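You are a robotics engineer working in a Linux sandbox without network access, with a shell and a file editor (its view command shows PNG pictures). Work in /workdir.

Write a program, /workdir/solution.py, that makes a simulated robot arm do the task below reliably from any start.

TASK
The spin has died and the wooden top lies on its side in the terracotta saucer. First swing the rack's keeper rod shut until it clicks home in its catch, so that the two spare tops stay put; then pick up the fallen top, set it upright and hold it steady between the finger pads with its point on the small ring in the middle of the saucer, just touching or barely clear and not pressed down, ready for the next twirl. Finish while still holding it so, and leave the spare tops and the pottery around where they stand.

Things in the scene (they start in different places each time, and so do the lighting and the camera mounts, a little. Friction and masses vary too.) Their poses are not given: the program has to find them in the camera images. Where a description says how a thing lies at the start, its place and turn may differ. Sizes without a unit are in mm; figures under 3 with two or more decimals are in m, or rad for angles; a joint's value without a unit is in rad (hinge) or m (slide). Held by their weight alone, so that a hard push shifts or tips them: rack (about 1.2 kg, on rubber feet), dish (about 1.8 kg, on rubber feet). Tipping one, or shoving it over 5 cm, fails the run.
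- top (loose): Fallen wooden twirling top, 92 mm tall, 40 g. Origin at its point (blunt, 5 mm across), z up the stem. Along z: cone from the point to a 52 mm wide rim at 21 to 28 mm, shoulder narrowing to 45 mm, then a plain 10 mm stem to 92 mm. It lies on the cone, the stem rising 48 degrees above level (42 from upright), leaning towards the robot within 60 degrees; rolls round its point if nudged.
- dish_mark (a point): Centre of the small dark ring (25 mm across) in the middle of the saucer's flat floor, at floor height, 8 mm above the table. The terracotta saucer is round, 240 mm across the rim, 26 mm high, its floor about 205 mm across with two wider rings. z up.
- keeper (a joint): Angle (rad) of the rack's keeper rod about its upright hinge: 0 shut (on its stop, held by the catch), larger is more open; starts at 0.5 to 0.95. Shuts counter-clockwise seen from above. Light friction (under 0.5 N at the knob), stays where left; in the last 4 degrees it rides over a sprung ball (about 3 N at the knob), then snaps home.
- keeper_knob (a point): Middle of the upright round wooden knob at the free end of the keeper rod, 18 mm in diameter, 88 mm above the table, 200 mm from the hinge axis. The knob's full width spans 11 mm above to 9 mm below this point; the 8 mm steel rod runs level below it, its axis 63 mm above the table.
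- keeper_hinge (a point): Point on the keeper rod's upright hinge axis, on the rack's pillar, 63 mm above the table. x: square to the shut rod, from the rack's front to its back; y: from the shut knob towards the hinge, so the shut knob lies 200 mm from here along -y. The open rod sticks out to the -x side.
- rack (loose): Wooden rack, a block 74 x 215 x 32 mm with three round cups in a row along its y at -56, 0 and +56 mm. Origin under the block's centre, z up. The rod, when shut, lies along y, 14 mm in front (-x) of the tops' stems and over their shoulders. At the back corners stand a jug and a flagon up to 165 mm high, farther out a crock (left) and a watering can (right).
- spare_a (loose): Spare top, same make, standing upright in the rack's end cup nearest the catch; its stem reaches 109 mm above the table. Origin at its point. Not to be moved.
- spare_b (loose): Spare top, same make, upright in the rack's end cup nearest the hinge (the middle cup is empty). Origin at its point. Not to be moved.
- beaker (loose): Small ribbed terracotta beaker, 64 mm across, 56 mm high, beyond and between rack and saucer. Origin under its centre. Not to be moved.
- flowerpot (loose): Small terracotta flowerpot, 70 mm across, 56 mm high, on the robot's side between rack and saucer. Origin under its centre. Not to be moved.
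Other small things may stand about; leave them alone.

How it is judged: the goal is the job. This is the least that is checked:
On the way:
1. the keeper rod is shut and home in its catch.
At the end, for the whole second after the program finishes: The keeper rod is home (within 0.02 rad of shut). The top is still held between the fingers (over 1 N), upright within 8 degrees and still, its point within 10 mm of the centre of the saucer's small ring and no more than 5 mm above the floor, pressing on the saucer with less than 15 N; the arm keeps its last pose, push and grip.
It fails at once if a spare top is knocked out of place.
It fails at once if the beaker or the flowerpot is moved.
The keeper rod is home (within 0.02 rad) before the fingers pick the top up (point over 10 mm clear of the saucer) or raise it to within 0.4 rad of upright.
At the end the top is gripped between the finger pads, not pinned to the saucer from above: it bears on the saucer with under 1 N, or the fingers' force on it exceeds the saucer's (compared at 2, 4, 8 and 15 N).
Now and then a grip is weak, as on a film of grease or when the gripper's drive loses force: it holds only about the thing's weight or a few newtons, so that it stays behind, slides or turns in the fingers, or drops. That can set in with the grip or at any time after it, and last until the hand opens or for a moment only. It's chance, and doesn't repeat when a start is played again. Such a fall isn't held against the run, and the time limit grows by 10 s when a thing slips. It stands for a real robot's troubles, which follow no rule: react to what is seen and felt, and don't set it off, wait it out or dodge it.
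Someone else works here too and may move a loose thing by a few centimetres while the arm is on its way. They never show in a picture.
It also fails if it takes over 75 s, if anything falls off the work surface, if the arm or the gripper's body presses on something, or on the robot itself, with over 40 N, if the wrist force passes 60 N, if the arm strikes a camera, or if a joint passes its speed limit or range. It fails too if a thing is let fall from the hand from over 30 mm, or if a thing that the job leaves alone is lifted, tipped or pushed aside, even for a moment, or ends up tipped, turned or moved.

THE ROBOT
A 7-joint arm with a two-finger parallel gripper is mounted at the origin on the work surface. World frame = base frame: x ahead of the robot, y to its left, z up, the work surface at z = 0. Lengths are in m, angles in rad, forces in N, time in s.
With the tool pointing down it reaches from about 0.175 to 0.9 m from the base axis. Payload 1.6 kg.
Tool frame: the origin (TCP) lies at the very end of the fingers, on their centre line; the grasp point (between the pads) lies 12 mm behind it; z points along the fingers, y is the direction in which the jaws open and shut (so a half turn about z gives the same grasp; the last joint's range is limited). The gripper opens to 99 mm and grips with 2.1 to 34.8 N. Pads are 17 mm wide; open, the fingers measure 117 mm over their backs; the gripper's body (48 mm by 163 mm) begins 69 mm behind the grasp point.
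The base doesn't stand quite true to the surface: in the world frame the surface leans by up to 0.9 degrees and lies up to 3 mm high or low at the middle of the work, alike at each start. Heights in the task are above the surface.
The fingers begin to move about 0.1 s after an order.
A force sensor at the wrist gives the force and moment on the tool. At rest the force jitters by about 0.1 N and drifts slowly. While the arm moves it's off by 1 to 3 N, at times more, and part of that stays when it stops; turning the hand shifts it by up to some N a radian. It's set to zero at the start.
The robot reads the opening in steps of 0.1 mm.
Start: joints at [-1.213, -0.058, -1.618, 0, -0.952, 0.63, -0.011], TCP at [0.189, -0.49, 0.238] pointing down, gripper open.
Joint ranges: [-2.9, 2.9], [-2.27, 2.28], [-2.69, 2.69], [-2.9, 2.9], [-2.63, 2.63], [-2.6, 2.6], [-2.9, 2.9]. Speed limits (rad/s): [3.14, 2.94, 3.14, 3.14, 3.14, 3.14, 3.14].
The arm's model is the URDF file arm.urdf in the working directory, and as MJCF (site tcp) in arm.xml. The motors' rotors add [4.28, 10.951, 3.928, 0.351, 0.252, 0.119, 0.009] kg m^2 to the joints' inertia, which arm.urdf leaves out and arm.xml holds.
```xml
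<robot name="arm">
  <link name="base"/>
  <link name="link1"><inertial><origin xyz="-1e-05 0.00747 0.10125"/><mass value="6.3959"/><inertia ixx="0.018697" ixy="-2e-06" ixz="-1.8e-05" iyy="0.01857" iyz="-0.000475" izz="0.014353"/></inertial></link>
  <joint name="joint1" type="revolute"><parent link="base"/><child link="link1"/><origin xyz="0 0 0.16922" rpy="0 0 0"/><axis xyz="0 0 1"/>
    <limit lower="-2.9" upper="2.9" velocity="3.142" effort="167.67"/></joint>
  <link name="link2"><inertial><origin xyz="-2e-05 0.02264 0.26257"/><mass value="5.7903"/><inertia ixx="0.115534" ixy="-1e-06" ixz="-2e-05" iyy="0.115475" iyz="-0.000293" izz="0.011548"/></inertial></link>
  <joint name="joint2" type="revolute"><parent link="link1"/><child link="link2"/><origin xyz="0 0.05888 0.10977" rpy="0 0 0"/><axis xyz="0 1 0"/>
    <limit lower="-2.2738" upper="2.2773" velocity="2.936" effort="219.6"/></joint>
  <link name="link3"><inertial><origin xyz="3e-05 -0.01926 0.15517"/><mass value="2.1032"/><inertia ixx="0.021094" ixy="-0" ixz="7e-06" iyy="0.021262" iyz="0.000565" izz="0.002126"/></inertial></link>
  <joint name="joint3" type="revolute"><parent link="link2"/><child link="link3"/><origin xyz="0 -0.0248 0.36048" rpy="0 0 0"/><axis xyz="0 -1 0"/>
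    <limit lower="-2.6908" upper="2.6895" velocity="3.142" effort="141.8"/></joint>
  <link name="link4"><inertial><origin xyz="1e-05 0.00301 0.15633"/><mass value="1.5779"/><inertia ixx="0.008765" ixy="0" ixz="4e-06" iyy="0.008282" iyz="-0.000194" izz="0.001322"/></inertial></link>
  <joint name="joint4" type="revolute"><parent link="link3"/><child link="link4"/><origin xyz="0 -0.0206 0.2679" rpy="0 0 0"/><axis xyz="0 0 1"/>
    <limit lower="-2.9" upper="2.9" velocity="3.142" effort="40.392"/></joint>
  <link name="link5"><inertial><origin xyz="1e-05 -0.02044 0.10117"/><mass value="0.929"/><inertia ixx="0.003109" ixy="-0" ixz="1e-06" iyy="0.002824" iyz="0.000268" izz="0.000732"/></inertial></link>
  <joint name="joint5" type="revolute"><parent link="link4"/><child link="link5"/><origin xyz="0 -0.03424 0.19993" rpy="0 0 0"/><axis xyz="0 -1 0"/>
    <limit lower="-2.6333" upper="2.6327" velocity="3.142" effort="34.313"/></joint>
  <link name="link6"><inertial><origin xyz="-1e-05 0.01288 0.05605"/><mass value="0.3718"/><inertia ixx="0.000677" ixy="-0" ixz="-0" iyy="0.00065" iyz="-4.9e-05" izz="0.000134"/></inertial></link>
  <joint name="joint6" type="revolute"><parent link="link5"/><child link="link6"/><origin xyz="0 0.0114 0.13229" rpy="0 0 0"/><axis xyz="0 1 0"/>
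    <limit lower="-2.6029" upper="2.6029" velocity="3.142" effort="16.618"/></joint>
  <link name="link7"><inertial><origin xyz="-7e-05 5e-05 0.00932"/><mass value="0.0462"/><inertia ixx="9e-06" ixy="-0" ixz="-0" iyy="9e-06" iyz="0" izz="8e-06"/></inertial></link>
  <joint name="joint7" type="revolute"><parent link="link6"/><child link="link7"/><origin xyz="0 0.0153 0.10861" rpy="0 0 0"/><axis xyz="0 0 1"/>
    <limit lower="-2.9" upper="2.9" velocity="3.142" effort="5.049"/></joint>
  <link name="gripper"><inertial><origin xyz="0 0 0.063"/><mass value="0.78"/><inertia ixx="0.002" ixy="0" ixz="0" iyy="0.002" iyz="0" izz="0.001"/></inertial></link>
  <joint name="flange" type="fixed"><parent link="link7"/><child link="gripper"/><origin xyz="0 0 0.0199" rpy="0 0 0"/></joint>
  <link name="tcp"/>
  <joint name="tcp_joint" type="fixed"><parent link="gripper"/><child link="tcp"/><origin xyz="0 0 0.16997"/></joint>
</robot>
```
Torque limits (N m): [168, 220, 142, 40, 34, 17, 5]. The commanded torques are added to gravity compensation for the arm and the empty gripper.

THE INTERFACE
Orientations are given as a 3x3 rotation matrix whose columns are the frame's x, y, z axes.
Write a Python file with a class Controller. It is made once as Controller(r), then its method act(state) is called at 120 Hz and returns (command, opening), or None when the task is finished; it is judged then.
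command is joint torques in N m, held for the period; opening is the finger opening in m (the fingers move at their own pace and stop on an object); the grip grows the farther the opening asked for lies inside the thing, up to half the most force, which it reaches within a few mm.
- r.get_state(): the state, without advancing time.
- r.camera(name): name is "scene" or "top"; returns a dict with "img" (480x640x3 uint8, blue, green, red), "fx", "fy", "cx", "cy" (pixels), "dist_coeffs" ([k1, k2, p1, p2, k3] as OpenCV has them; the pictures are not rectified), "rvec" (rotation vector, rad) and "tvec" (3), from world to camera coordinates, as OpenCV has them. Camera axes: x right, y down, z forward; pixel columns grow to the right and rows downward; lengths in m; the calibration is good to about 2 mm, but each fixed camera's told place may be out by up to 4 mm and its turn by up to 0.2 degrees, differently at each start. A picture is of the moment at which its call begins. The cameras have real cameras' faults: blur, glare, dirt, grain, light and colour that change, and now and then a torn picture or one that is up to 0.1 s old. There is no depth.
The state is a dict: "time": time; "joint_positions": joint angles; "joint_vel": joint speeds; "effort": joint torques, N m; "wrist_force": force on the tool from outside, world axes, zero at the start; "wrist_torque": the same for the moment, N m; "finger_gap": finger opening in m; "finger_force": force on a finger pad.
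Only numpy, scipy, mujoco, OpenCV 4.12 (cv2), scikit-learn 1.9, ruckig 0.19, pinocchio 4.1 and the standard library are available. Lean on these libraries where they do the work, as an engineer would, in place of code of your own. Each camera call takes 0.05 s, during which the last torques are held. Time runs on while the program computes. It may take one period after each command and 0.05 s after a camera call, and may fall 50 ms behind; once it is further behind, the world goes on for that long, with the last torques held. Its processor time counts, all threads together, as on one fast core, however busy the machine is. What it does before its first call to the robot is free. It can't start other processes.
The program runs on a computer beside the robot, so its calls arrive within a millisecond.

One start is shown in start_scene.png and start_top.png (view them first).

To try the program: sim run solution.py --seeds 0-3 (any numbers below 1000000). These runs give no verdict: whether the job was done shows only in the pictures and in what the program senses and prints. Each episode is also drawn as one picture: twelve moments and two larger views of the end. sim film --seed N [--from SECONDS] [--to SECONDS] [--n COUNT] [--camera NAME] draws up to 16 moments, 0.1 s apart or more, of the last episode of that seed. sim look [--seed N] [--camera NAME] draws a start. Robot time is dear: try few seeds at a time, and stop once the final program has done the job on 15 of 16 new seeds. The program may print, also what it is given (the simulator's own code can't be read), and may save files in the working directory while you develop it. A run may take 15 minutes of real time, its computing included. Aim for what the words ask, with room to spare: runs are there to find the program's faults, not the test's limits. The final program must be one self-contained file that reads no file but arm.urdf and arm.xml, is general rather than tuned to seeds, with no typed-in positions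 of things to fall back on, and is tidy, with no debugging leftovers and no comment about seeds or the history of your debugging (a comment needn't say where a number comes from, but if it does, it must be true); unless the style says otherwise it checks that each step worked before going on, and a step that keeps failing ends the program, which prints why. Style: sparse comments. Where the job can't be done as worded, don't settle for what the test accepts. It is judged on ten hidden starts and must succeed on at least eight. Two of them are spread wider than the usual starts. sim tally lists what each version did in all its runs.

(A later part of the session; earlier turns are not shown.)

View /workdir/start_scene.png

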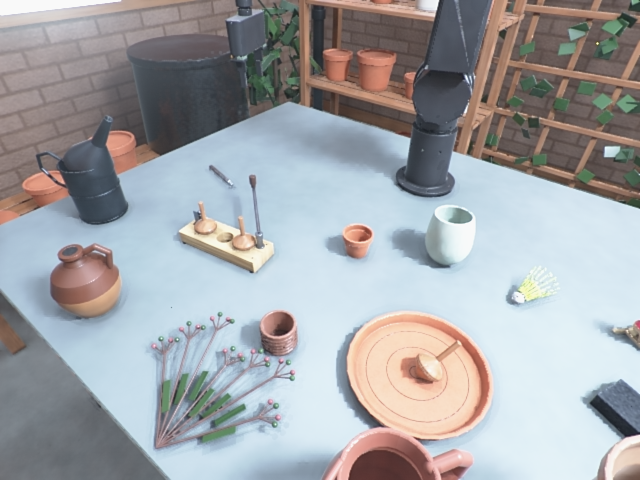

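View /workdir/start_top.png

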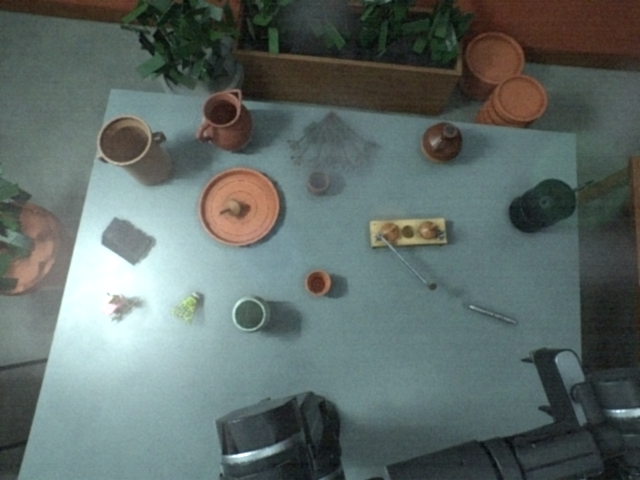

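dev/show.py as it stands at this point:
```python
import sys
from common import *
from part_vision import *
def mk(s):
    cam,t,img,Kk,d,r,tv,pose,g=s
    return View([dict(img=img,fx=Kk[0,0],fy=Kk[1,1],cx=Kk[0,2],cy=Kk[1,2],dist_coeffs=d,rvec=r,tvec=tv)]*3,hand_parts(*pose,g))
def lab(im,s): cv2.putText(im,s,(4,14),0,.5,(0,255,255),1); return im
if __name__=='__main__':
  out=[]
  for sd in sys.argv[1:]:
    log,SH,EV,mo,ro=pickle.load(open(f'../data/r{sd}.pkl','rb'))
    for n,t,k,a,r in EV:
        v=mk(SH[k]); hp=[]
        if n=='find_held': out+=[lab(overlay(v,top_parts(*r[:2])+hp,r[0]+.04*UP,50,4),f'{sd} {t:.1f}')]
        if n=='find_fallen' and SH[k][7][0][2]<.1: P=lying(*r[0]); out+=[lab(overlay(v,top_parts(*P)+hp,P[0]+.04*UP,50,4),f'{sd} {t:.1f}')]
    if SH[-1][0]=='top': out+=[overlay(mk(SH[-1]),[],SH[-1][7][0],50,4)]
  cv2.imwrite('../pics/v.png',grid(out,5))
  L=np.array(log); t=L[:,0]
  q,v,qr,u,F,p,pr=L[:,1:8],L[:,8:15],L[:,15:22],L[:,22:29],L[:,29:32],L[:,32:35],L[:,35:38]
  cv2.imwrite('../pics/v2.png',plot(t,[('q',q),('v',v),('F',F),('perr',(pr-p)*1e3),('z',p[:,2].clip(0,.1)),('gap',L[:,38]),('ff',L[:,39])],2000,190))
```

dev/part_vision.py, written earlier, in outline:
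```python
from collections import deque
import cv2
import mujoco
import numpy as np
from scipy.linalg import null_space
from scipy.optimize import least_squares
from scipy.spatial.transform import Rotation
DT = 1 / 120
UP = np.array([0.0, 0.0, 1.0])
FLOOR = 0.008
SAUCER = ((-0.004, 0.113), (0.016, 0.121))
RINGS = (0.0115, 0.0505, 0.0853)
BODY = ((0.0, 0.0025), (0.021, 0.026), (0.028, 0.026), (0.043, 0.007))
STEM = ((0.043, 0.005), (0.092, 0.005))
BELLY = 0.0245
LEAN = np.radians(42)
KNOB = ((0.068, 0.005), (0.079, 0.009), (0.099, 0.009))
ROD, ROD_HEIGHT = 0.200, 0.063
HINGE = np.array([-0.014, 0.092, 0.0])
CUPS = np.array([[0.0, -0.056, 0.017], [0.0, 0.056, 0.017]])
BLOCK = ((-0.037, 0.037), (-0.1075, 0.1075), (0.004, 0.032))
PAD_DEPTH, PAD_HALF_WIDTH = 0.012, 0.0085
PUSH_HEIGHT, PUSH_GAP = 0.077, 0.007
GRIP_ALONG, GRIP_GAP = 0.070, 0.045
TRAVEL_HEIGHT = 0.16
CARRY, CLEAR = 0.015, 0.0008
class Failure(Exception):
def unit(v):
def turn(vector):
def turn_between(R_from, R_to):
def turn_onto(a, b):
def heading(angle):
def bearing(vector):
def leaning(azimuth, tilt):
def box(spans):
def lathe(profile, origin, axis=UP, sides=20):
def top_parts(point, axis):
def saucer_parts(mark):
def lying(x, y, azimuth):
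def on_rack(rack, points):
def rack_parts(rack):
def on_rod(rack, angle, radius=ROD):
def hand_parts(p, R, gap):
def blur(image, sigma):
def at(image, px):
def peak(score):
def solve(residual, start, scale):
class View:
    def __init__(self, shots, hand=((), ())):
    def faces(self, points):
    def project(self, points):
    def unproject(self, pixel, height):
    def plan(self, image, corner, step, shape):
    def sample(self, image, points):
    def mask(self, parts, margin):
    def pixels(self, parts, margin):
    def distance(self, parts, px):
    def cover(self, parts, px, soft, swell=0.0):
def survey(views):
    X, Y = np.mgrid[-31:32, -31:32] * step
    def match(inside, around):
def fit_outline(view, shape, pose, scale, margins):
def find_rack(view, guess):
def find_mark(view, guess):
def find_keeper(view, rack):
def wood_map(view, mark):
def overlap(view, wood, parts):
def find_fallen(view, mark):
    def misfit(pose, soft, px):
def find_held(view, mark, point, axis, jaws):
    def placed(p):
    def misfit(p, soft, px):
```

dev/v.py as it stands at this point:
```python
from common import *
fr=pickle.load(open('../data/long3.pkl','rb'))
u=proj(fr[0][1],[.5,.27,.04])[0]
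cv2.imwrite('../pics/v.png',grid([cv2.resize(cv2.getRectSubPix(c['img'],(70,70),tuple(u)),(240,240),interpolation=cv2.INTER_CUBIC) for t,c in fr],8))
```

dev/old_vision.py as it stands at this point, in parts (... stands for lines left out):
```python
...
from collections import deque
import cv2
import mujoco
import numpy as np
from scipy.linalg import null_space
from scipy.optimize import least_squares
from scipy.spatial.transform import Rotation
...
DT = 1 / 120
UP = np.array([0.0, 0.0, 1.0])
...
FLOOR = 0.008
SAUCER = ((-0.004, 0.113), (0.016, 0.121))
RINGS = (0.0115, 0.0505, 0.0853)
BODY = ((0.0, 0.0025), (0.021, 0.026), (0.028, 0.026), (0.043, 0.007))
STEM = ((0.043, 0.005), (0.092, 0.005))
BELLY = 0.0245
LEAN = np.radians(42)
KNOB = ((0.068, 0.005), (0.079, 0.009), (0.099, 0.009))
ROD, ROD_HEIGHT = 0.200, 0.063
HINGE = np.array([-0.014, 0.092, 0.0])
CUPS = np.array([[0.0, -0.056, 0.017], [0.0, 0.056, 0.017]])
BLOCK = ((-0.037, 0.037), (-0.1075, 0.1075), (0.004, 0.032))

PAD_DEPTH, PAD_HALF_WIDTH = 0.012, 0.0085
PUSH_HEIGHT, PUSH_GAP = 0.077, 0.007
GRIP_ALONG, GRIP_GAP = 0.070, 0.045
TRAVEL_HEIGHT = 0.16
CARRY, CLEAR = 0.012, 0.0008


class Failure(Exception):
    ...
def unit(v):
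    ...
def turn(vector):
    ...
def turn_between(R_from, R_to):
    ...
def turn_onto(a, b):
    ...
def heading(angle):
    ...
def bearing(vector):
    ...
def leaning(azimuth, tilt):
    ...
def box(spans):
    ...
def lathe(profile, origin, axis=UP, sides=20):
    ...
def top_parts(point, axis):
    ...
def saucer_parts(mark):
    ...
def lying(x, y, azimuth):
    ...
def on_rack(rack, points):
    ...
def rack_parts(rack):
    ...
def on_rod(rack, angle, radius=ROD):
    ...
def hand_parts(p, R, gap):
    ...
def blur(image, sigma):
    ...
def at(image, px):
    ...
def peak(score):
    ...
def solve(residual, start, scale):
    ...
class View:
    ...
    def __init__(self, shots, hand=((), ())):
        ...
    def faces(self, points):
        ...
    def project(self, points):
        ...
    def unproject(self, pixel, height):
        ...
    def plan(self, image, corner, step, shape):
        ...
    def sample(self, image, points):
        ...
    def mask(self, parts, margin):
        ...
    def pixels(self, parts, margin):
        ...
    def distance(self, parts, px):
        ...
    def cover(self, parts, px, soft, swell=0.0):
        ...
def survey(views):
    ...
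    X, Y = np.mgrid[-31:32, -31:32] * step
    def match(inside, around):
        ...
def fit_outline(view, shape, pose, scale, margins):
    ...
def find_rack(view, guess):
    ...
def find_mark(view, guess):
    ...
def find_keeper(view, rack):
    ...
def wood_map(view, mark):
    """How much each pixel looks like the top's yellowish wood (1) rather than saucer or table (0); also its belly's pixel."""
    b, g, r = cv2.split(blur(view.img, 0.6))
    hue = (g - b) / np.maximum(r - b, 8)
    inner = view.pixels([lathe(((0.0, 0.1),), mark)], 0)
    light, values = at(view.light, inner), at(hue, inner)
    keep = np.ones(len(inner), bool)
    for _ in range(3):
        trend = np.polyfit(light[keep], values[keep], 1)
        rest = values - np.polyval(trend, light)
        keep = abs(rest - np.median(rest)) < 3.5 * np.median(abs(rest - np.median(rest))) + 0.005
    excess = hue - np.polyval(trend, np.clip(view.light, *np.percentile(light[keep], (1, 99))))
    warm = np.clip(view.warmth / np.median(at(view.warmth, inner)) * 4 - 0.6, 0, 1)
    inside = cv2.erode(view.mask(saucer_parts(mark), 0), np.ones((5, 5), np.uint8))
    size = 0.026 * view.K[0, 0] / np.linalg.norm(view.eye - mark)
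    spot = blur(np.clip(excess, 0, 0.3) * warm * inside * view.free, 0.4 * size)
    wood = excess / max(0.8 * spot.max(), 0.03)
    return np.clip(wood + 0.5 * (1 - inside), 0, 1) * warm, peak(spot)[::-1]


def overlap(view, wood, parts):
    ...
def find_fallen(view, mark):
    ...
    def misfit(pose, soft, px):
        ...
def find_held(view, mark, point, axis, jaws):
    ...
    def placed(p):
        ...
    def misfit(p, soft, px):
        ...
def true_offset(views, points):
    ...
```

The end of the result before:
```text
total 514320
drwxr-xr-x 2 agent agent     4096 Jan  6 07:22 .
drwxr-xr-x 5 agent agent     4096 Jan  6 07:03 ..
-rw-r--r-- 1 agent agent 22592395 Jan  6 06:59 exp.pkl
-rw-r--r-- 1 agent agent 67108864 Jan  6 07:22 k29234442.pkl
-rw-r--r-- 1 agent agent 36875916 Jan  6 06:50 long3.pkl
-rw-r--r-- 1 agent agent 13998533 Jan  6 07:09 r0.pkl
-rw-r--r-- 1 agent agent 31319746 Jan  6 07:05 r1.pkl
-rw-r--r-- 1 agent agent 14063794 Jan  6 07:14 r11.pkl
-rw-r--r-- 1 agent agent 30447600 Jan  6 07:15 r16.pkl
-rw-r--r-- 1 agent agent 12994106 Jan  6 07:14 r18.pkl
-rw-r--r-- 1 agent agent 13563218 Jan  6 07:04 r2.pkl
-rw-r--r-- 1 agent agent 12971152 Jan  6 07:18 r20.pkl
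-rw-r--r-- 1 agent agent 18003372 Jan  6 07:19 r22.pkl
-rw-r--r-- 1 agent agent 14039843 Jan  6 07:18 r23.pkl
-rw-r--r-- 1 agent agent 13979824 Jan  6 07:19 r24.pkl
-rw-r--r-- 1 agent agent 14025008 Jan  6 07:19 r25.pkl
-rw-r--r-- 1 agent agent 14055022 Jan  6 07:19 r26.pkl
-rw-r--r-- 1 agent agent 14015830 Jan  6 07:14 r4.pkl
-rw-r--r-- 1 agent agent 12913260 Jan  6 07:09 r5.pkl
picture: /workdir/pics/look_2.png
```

```bash
cd /workdir/dev; cat > rec.py <<'E'
from show import *
u=pickle._Unpickler(open('../data/k29234442.pkl','rb'))
try: u.load()
except Exception as e: print(repr(e))
SH=[x for x in u.memo.values() if isinstance(x,tuple) and len(x)==9 and isinstance(x[0],str)]
print(len(SH)); SH=SH[:16]; pickle.dump(SH,open('../data/sh27.pkl','wb'))
E
python3 rec.py; rm ../data/k29234442.pkl
cat > t10.py <<'E'
from show import *
np.set_printoptions(precision=4,suppress=True,linewidth=200)
SH=pickle.load(open('../data/sh27.pkl','rb')); out=[]
m=survey([mk(SH[0])])[0]
for s in SH[6:14]:
    v=mk(s); m=find_mark(v,m); pose,q=find_fallen(v,m); w,pk=wood_map(v,m); print(round(s[1],1),m,pose,q,pk)
    out+=[overlay(v,[],m+.03*UP,60,4),overlay(v,top_parts(*lying(*pose)),m+.03*UP,60,4,np.where(v.free,w,.4))]
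cv2.imwrite('../pics/v.png',grid(out,4))
def tri(V,px):
    A=0;b=0
    for v,p in zip(V,px):
        r=unit(v.unproject(p,0)-v.eye); M=np.eye(3)-np.outer(r,r); A=A+M;b=b+M@v.eye
    return np.linalg.solve(A,b).round(3)
d=load(1);V=[View(d['scene']),View(d['top'])]
print('spout',tri(V,[(108,119),(511,170)]),'base',V[1].unproject((497,181),0),'crock',V[1].unproject((112,173),0),'flagon',V[1].unproject((425,134),0.04))
E
python3 t10.py
```

View /workdir/pics/v.png

```text
EOFError()
70
12.9 [0.517  0.0906 0.008 ] [0.5224 0.0771 3.8405] 0.5762376237623762 [341.1895 281.1479]
13.4 [0.517  0.0906 0.008 ] [0.5227 0.0771 3.8381] 0.5736738703339882 [341.1921 281.131 ]
14.7 [0.517  0.0906 0.008 ] [0.5235 0.0774 3.8368] 0.5539305301645339 [341.1316 281.0853]
16.3 [0.5168 0.0905 0.008 ] [0.5224 0.0771 3.8711] 0.56353591160221 [341.7744 281.5205]
22.3 [0.5169 0.0904 0.008 ] [0.507  0.0836 3.7487] 0.5250463821892394 [348.4714 281.2712]
29.7 [0.5168 0.0905 0.008 ] [0.5241 0.0912 1.9642] 0.5445920303605313 [353.4733 293.5032]
30.2 [0.5168 0.0905 0.008 ] [0.524  0.091  1.9565] 0.5397727272727273 [353.4214 293.5355]
30.6 [0.5168 0.0905 0.008 ] [0.524  0.0911 1.9582] 0.5437262357414449 [353.4626 293.5546]
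spout [ 0.63  -0.465  0.263] base [ 0.6944 -0.5547  0.    ] crock [0.6878 0.601  0.    ] flagon [ 0.8212 -0.3252  0.04  ]
```

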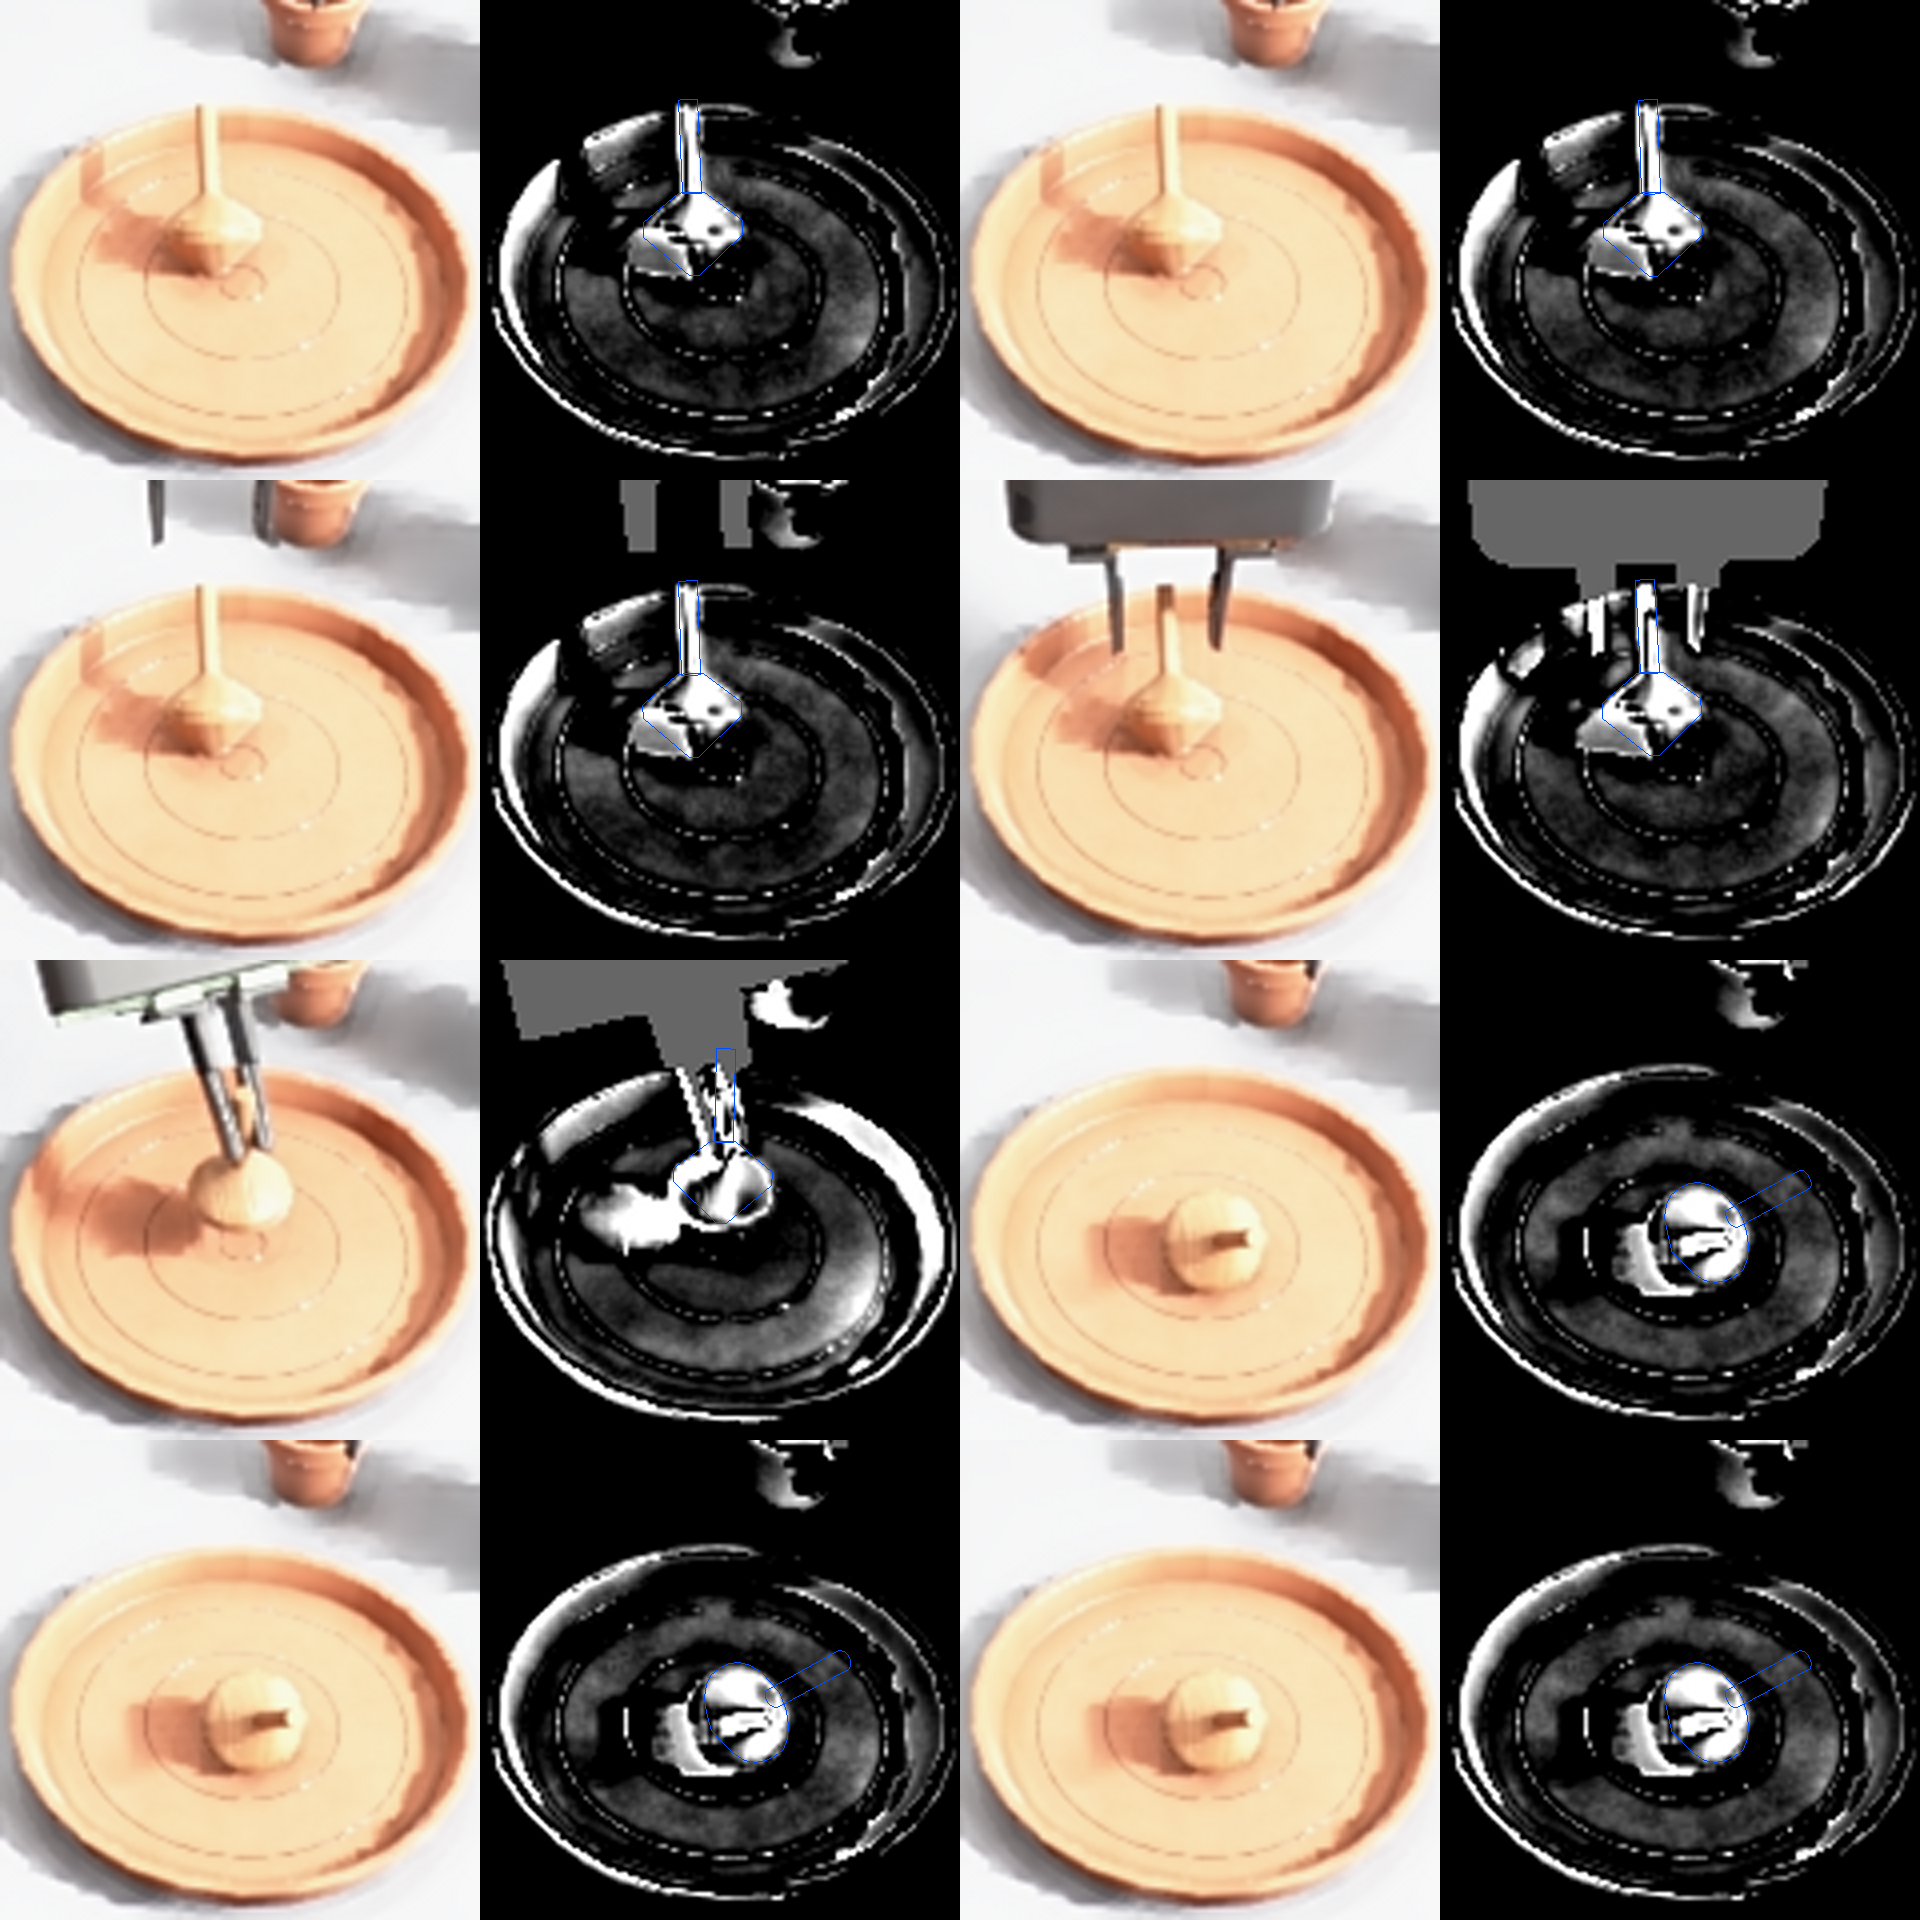

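```bash
cd /workdir/dev; cat > t11.py <<'E'
from show import *
SH=pickle.load(open('../data/sh27.pkl','rb')); out=[]
cases=[(mk(SH[6]),(0.5224,0.0771,3.84))]+[(View([load(i)['scene'][-1]]*3),None) for i in (19,17,13)]
for v,pose in cases:
    m=find_mark(v,survey([v])[0]); pose=find_fallen(v,m)[0] if pose is None else pose
    px=v.pixels([lathe(((0,.112),(.012,.112)),m)],0); d=v.distance(top_parts(*lying(*pose)),px); c=at(v.img,px)
    for a,b in ((0,1),(1,2),(0,2)):
        im=np.full((512,512,3),255,'u1')
        for sel,col in ((d>2,(0,0,220)),(d<-1,(200,80,0))):
            for p in c[sel]: cv2.circle(im,(int(p[a]*2),511-int(p[b]*2)),1,col,-1)
        cv2.putText(im,'x=%s y=%s'%('BGR'[a],'BGR'[b]),(300,480),0,.7,(0,0,0)); cv2.rectangle(im,(0,0),(511,511),(0,0,0)); out.append(im)
cv2.imwrite('../pics/v.png',grid(out,3))
E
python3 t11.py
```

View /workdir/pics/v.png

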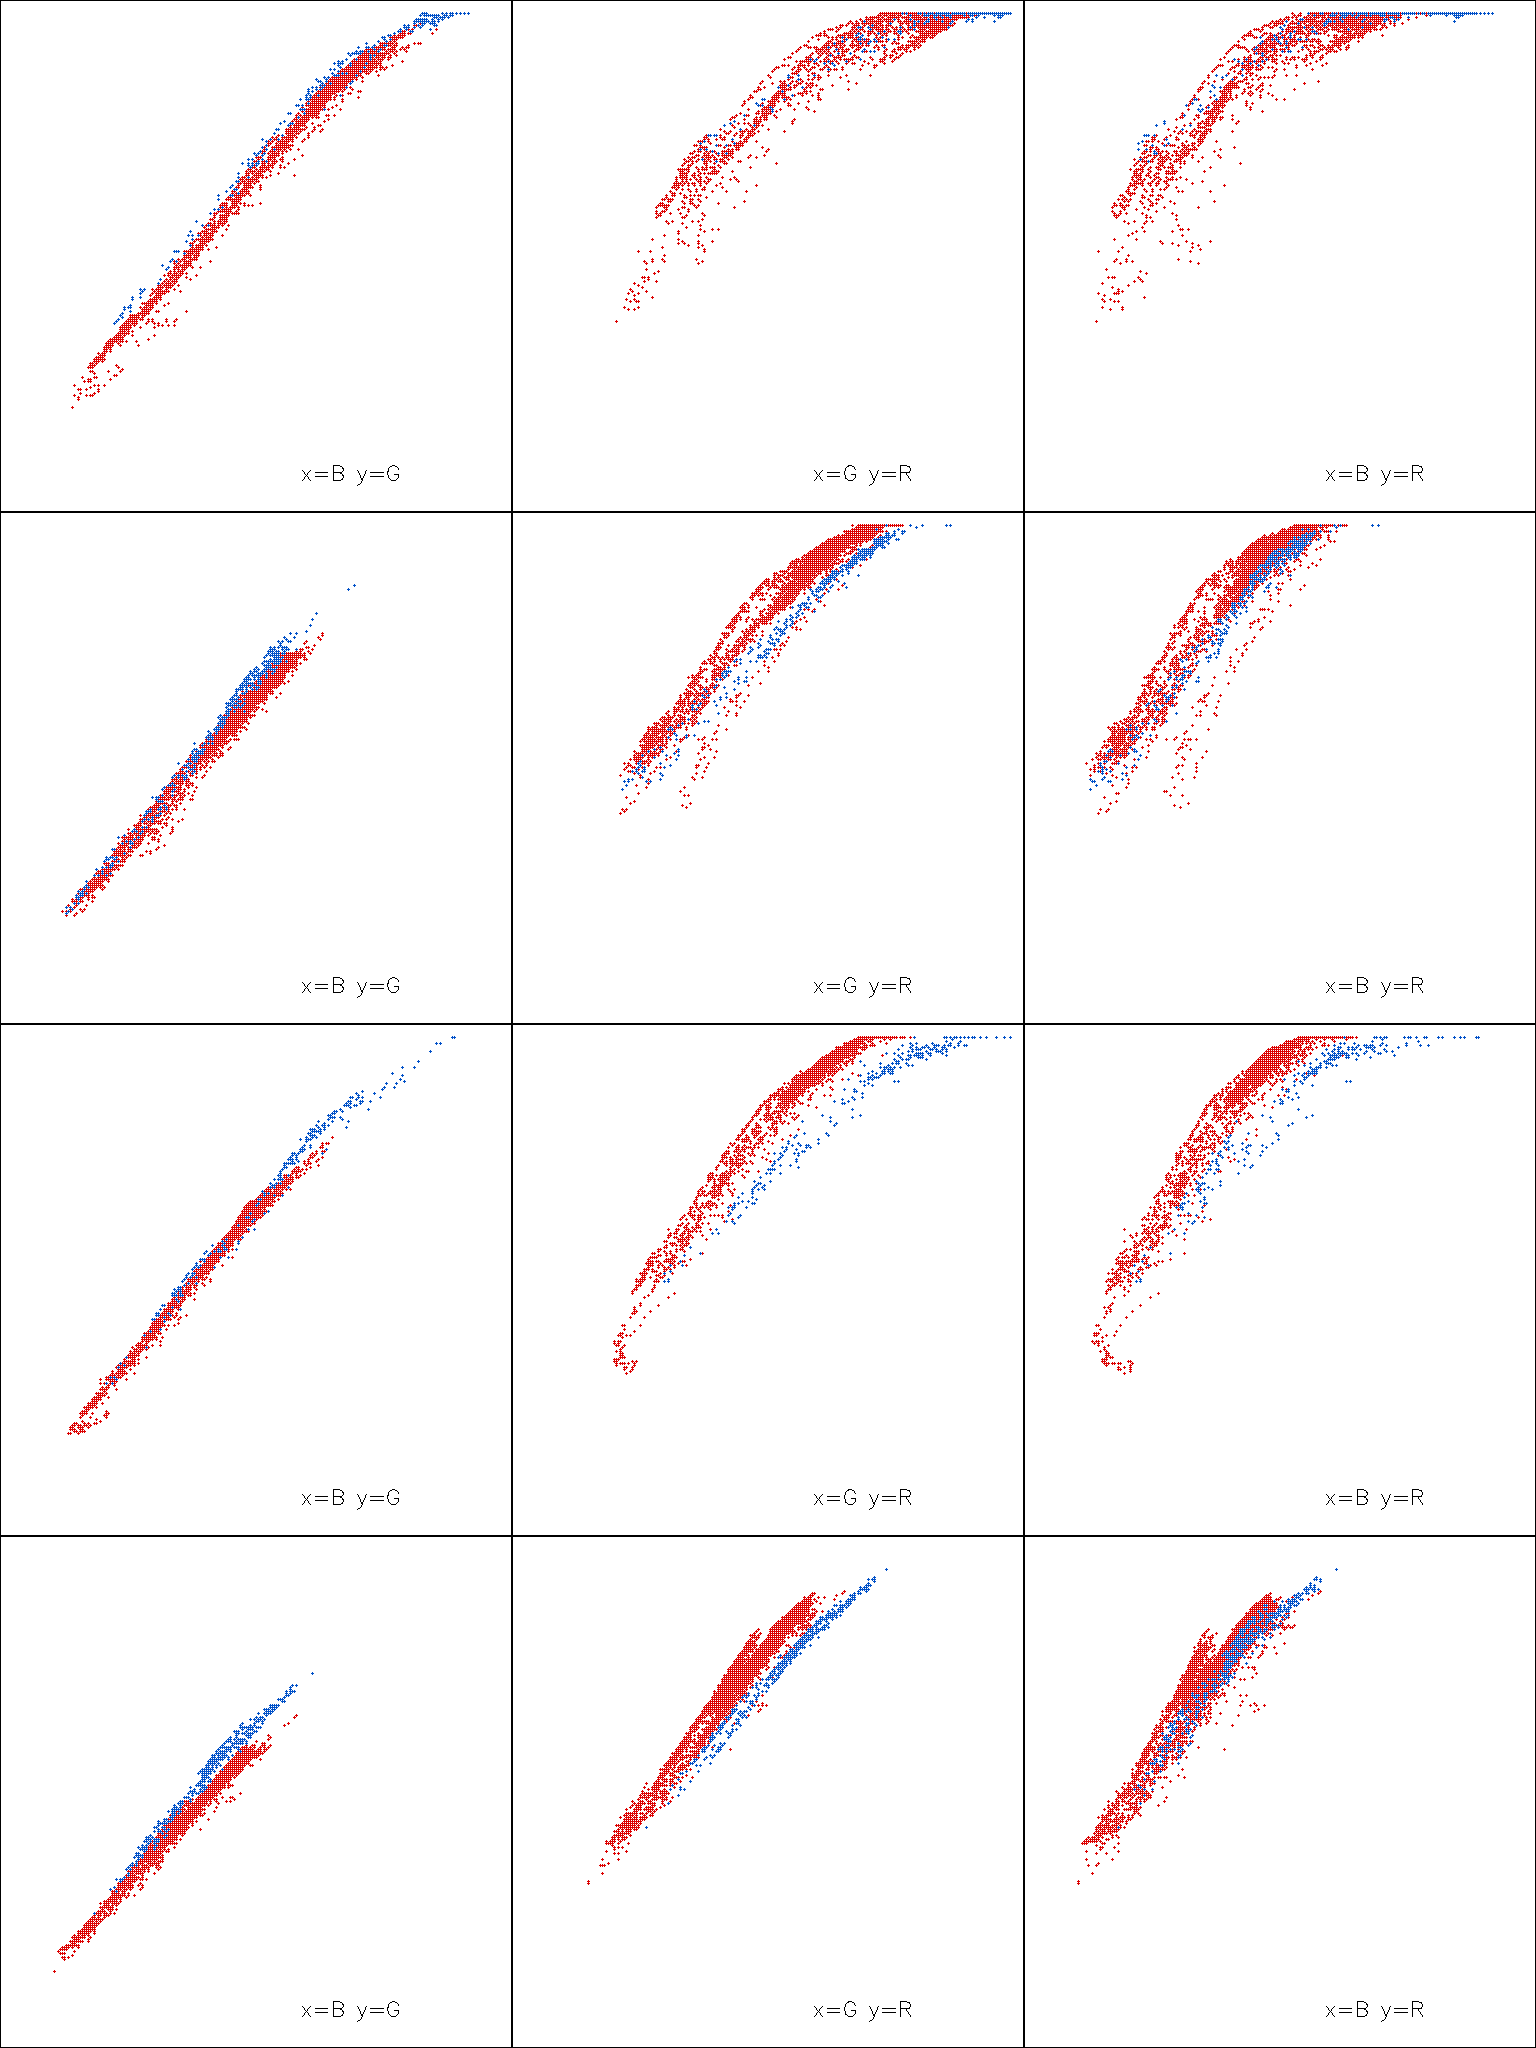

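```bash
cd /workdir; cp dev/part_vision.py dev/old_vision.py; python3 - <<'E'
v=open('dev/part_vision.py').read()
a=v.index('    b, g, r = cv2.split(blur(view.img, 0.6))'); b=v.index('    light, values = at(')
v=v[:a]+'''    inner = view.pixels([lathe(((0.0, 0.1),), mark)], 0)
    # The camera compresses highlights and clips them at 249; clipped red is inferred from blue.
    b, g, r = cv2.split(blur(view.img + KNEE[1] * np.maximum(view.img - KNEE[0], 0) ** 2, 0.6))
    clipped = np.clip((blur(view.img[..., 2], 0.6) - 242) / 5, 0, 1)
    sound = inner[at(clipped, inner) < 0.5]
    if len(sound) > 30:
        r = r + clipped * np.maximum(b * np.median(at(r / (b + 1), sound)) - r, 0)
    hue = (g - b) / np.maximum(r - b, 8)
'''+v[b:]
v=v.replace("PAD_DEPTH, PAD","KNEE = (200, 0.0135)\nPAD_DEPTH, PAD")
open('dev/part_vision.py','w').write(v)
E
cd dev; cat > t12.py <<'E'
from show import *
import part_vision as N, old_vision as O
SH=pickle.load(open('../data/sh27.pkl','rb'))
C=[mk(SH[k]) for k in (6,10,11)]+[View([load(i)['scene'][-1]]*3) for i in (3,8,17,19,9,7,6,13)]
M=[find_mark(v,survey([v])[0]) for v in C]
if len(sys.argv)>1:
  print('old',[round(float(O.find_fallen(v,m)[1]),2) for v,m in zip(C,M)])
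  for k in [(200,.0135),(200,.009),(200,.018),(190,.006),(190,.01),(180,.005),(180,.008),(210,.02),(210,.014),(170,.004)]:
    N.KNEE=k; q=[round(float(find_fallen(v,m)[1]),2) for v,m in zip(C,M)]; print(k,q,round(np.mean(q),3))
  N.KNEE=(200,.0135)
out=[]
for v,m in zip(C,M):
    c=v.unproject(wood_map(v,m)[1],.03)+.02*UP
    out+=[overlay(v,[],c,40,4),overlay(v,[],c,40,4,np.where(v.free,O.wood_map(v,m)[0],.4)),overlay(v,top_parts(*lying(*find_fallen(v,m)[0])),c,40,4,np.where(v.free,wood_map(v,m)[0],.4))]
cv2.imwrite('../pics/v.png',grid(out,6))
E
python3 t12.py 1
```

View /workdir/pics/v.png

```text
old [0.58, 0.53, 0.54, 0.85, 0.9, 0.83, 0.8, 0.87, 0.85, 0.73, 0.92]
(200, 0.0135) [0.5, 0.49, 0.66, 0.78, 0.79, 0.81, 0.79, 0.87, 0.84, 0.68, 0.92] 0.739
(200, 0.009) [0.44, 0.46, 0.61, 0.78, 0.78, 0.81, 0.79, 0.88, 0.85, 0.7, 0.92] 0.729
(200, 0.018) [0.53, 0.41, 0.75, 0.8, 0.76, 0.81, 0.78, 0.86, 0.84, 0.66, 0.92] 0.738
(190, 0.006) [0.44, 0.47, 0.59, 0.79, 0.77, 0.81, 0.79, 0.89, 0.85, 0.7, 0.92] 0.729
(190, 0.01) [0.5, 0.45, 0.68, 0.77, 0.79, 0.82, 0.8, 0.89, 0.83, 0.67, 0.93] 0.739
(180, 0.005) [0.43, 0.49, 0.6, 0.79, 0.79, 0.83, 0.8, 0.89, 0.85, 0.69, 0.91] 0.734
(180, 0.008) [0.47, 0.48, 0.66, 0.77, 0.82, 0.82, 0.8, 0.89, 0.83, 0.67, 0.92] 0.739
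(210, 0.02) [0.5, 0.52, 0.66, 0.79, 0.76, 0.8, 0.78, 0.88, 0.85, 0.69, 0.92] 0.741
(210, 0.014) [0.45, 0.49, 0.59, 0.79, 0.78, 0.81, 0.78, 0.88, 0.85, 0.72, 0.92] 0.733
(170, 0.004) [0.51, 0.5, 0.58, 0.79, 0.81, 0.83, 0.8, 0.9, 0.84, 0.7, 0.91] 0.743
```

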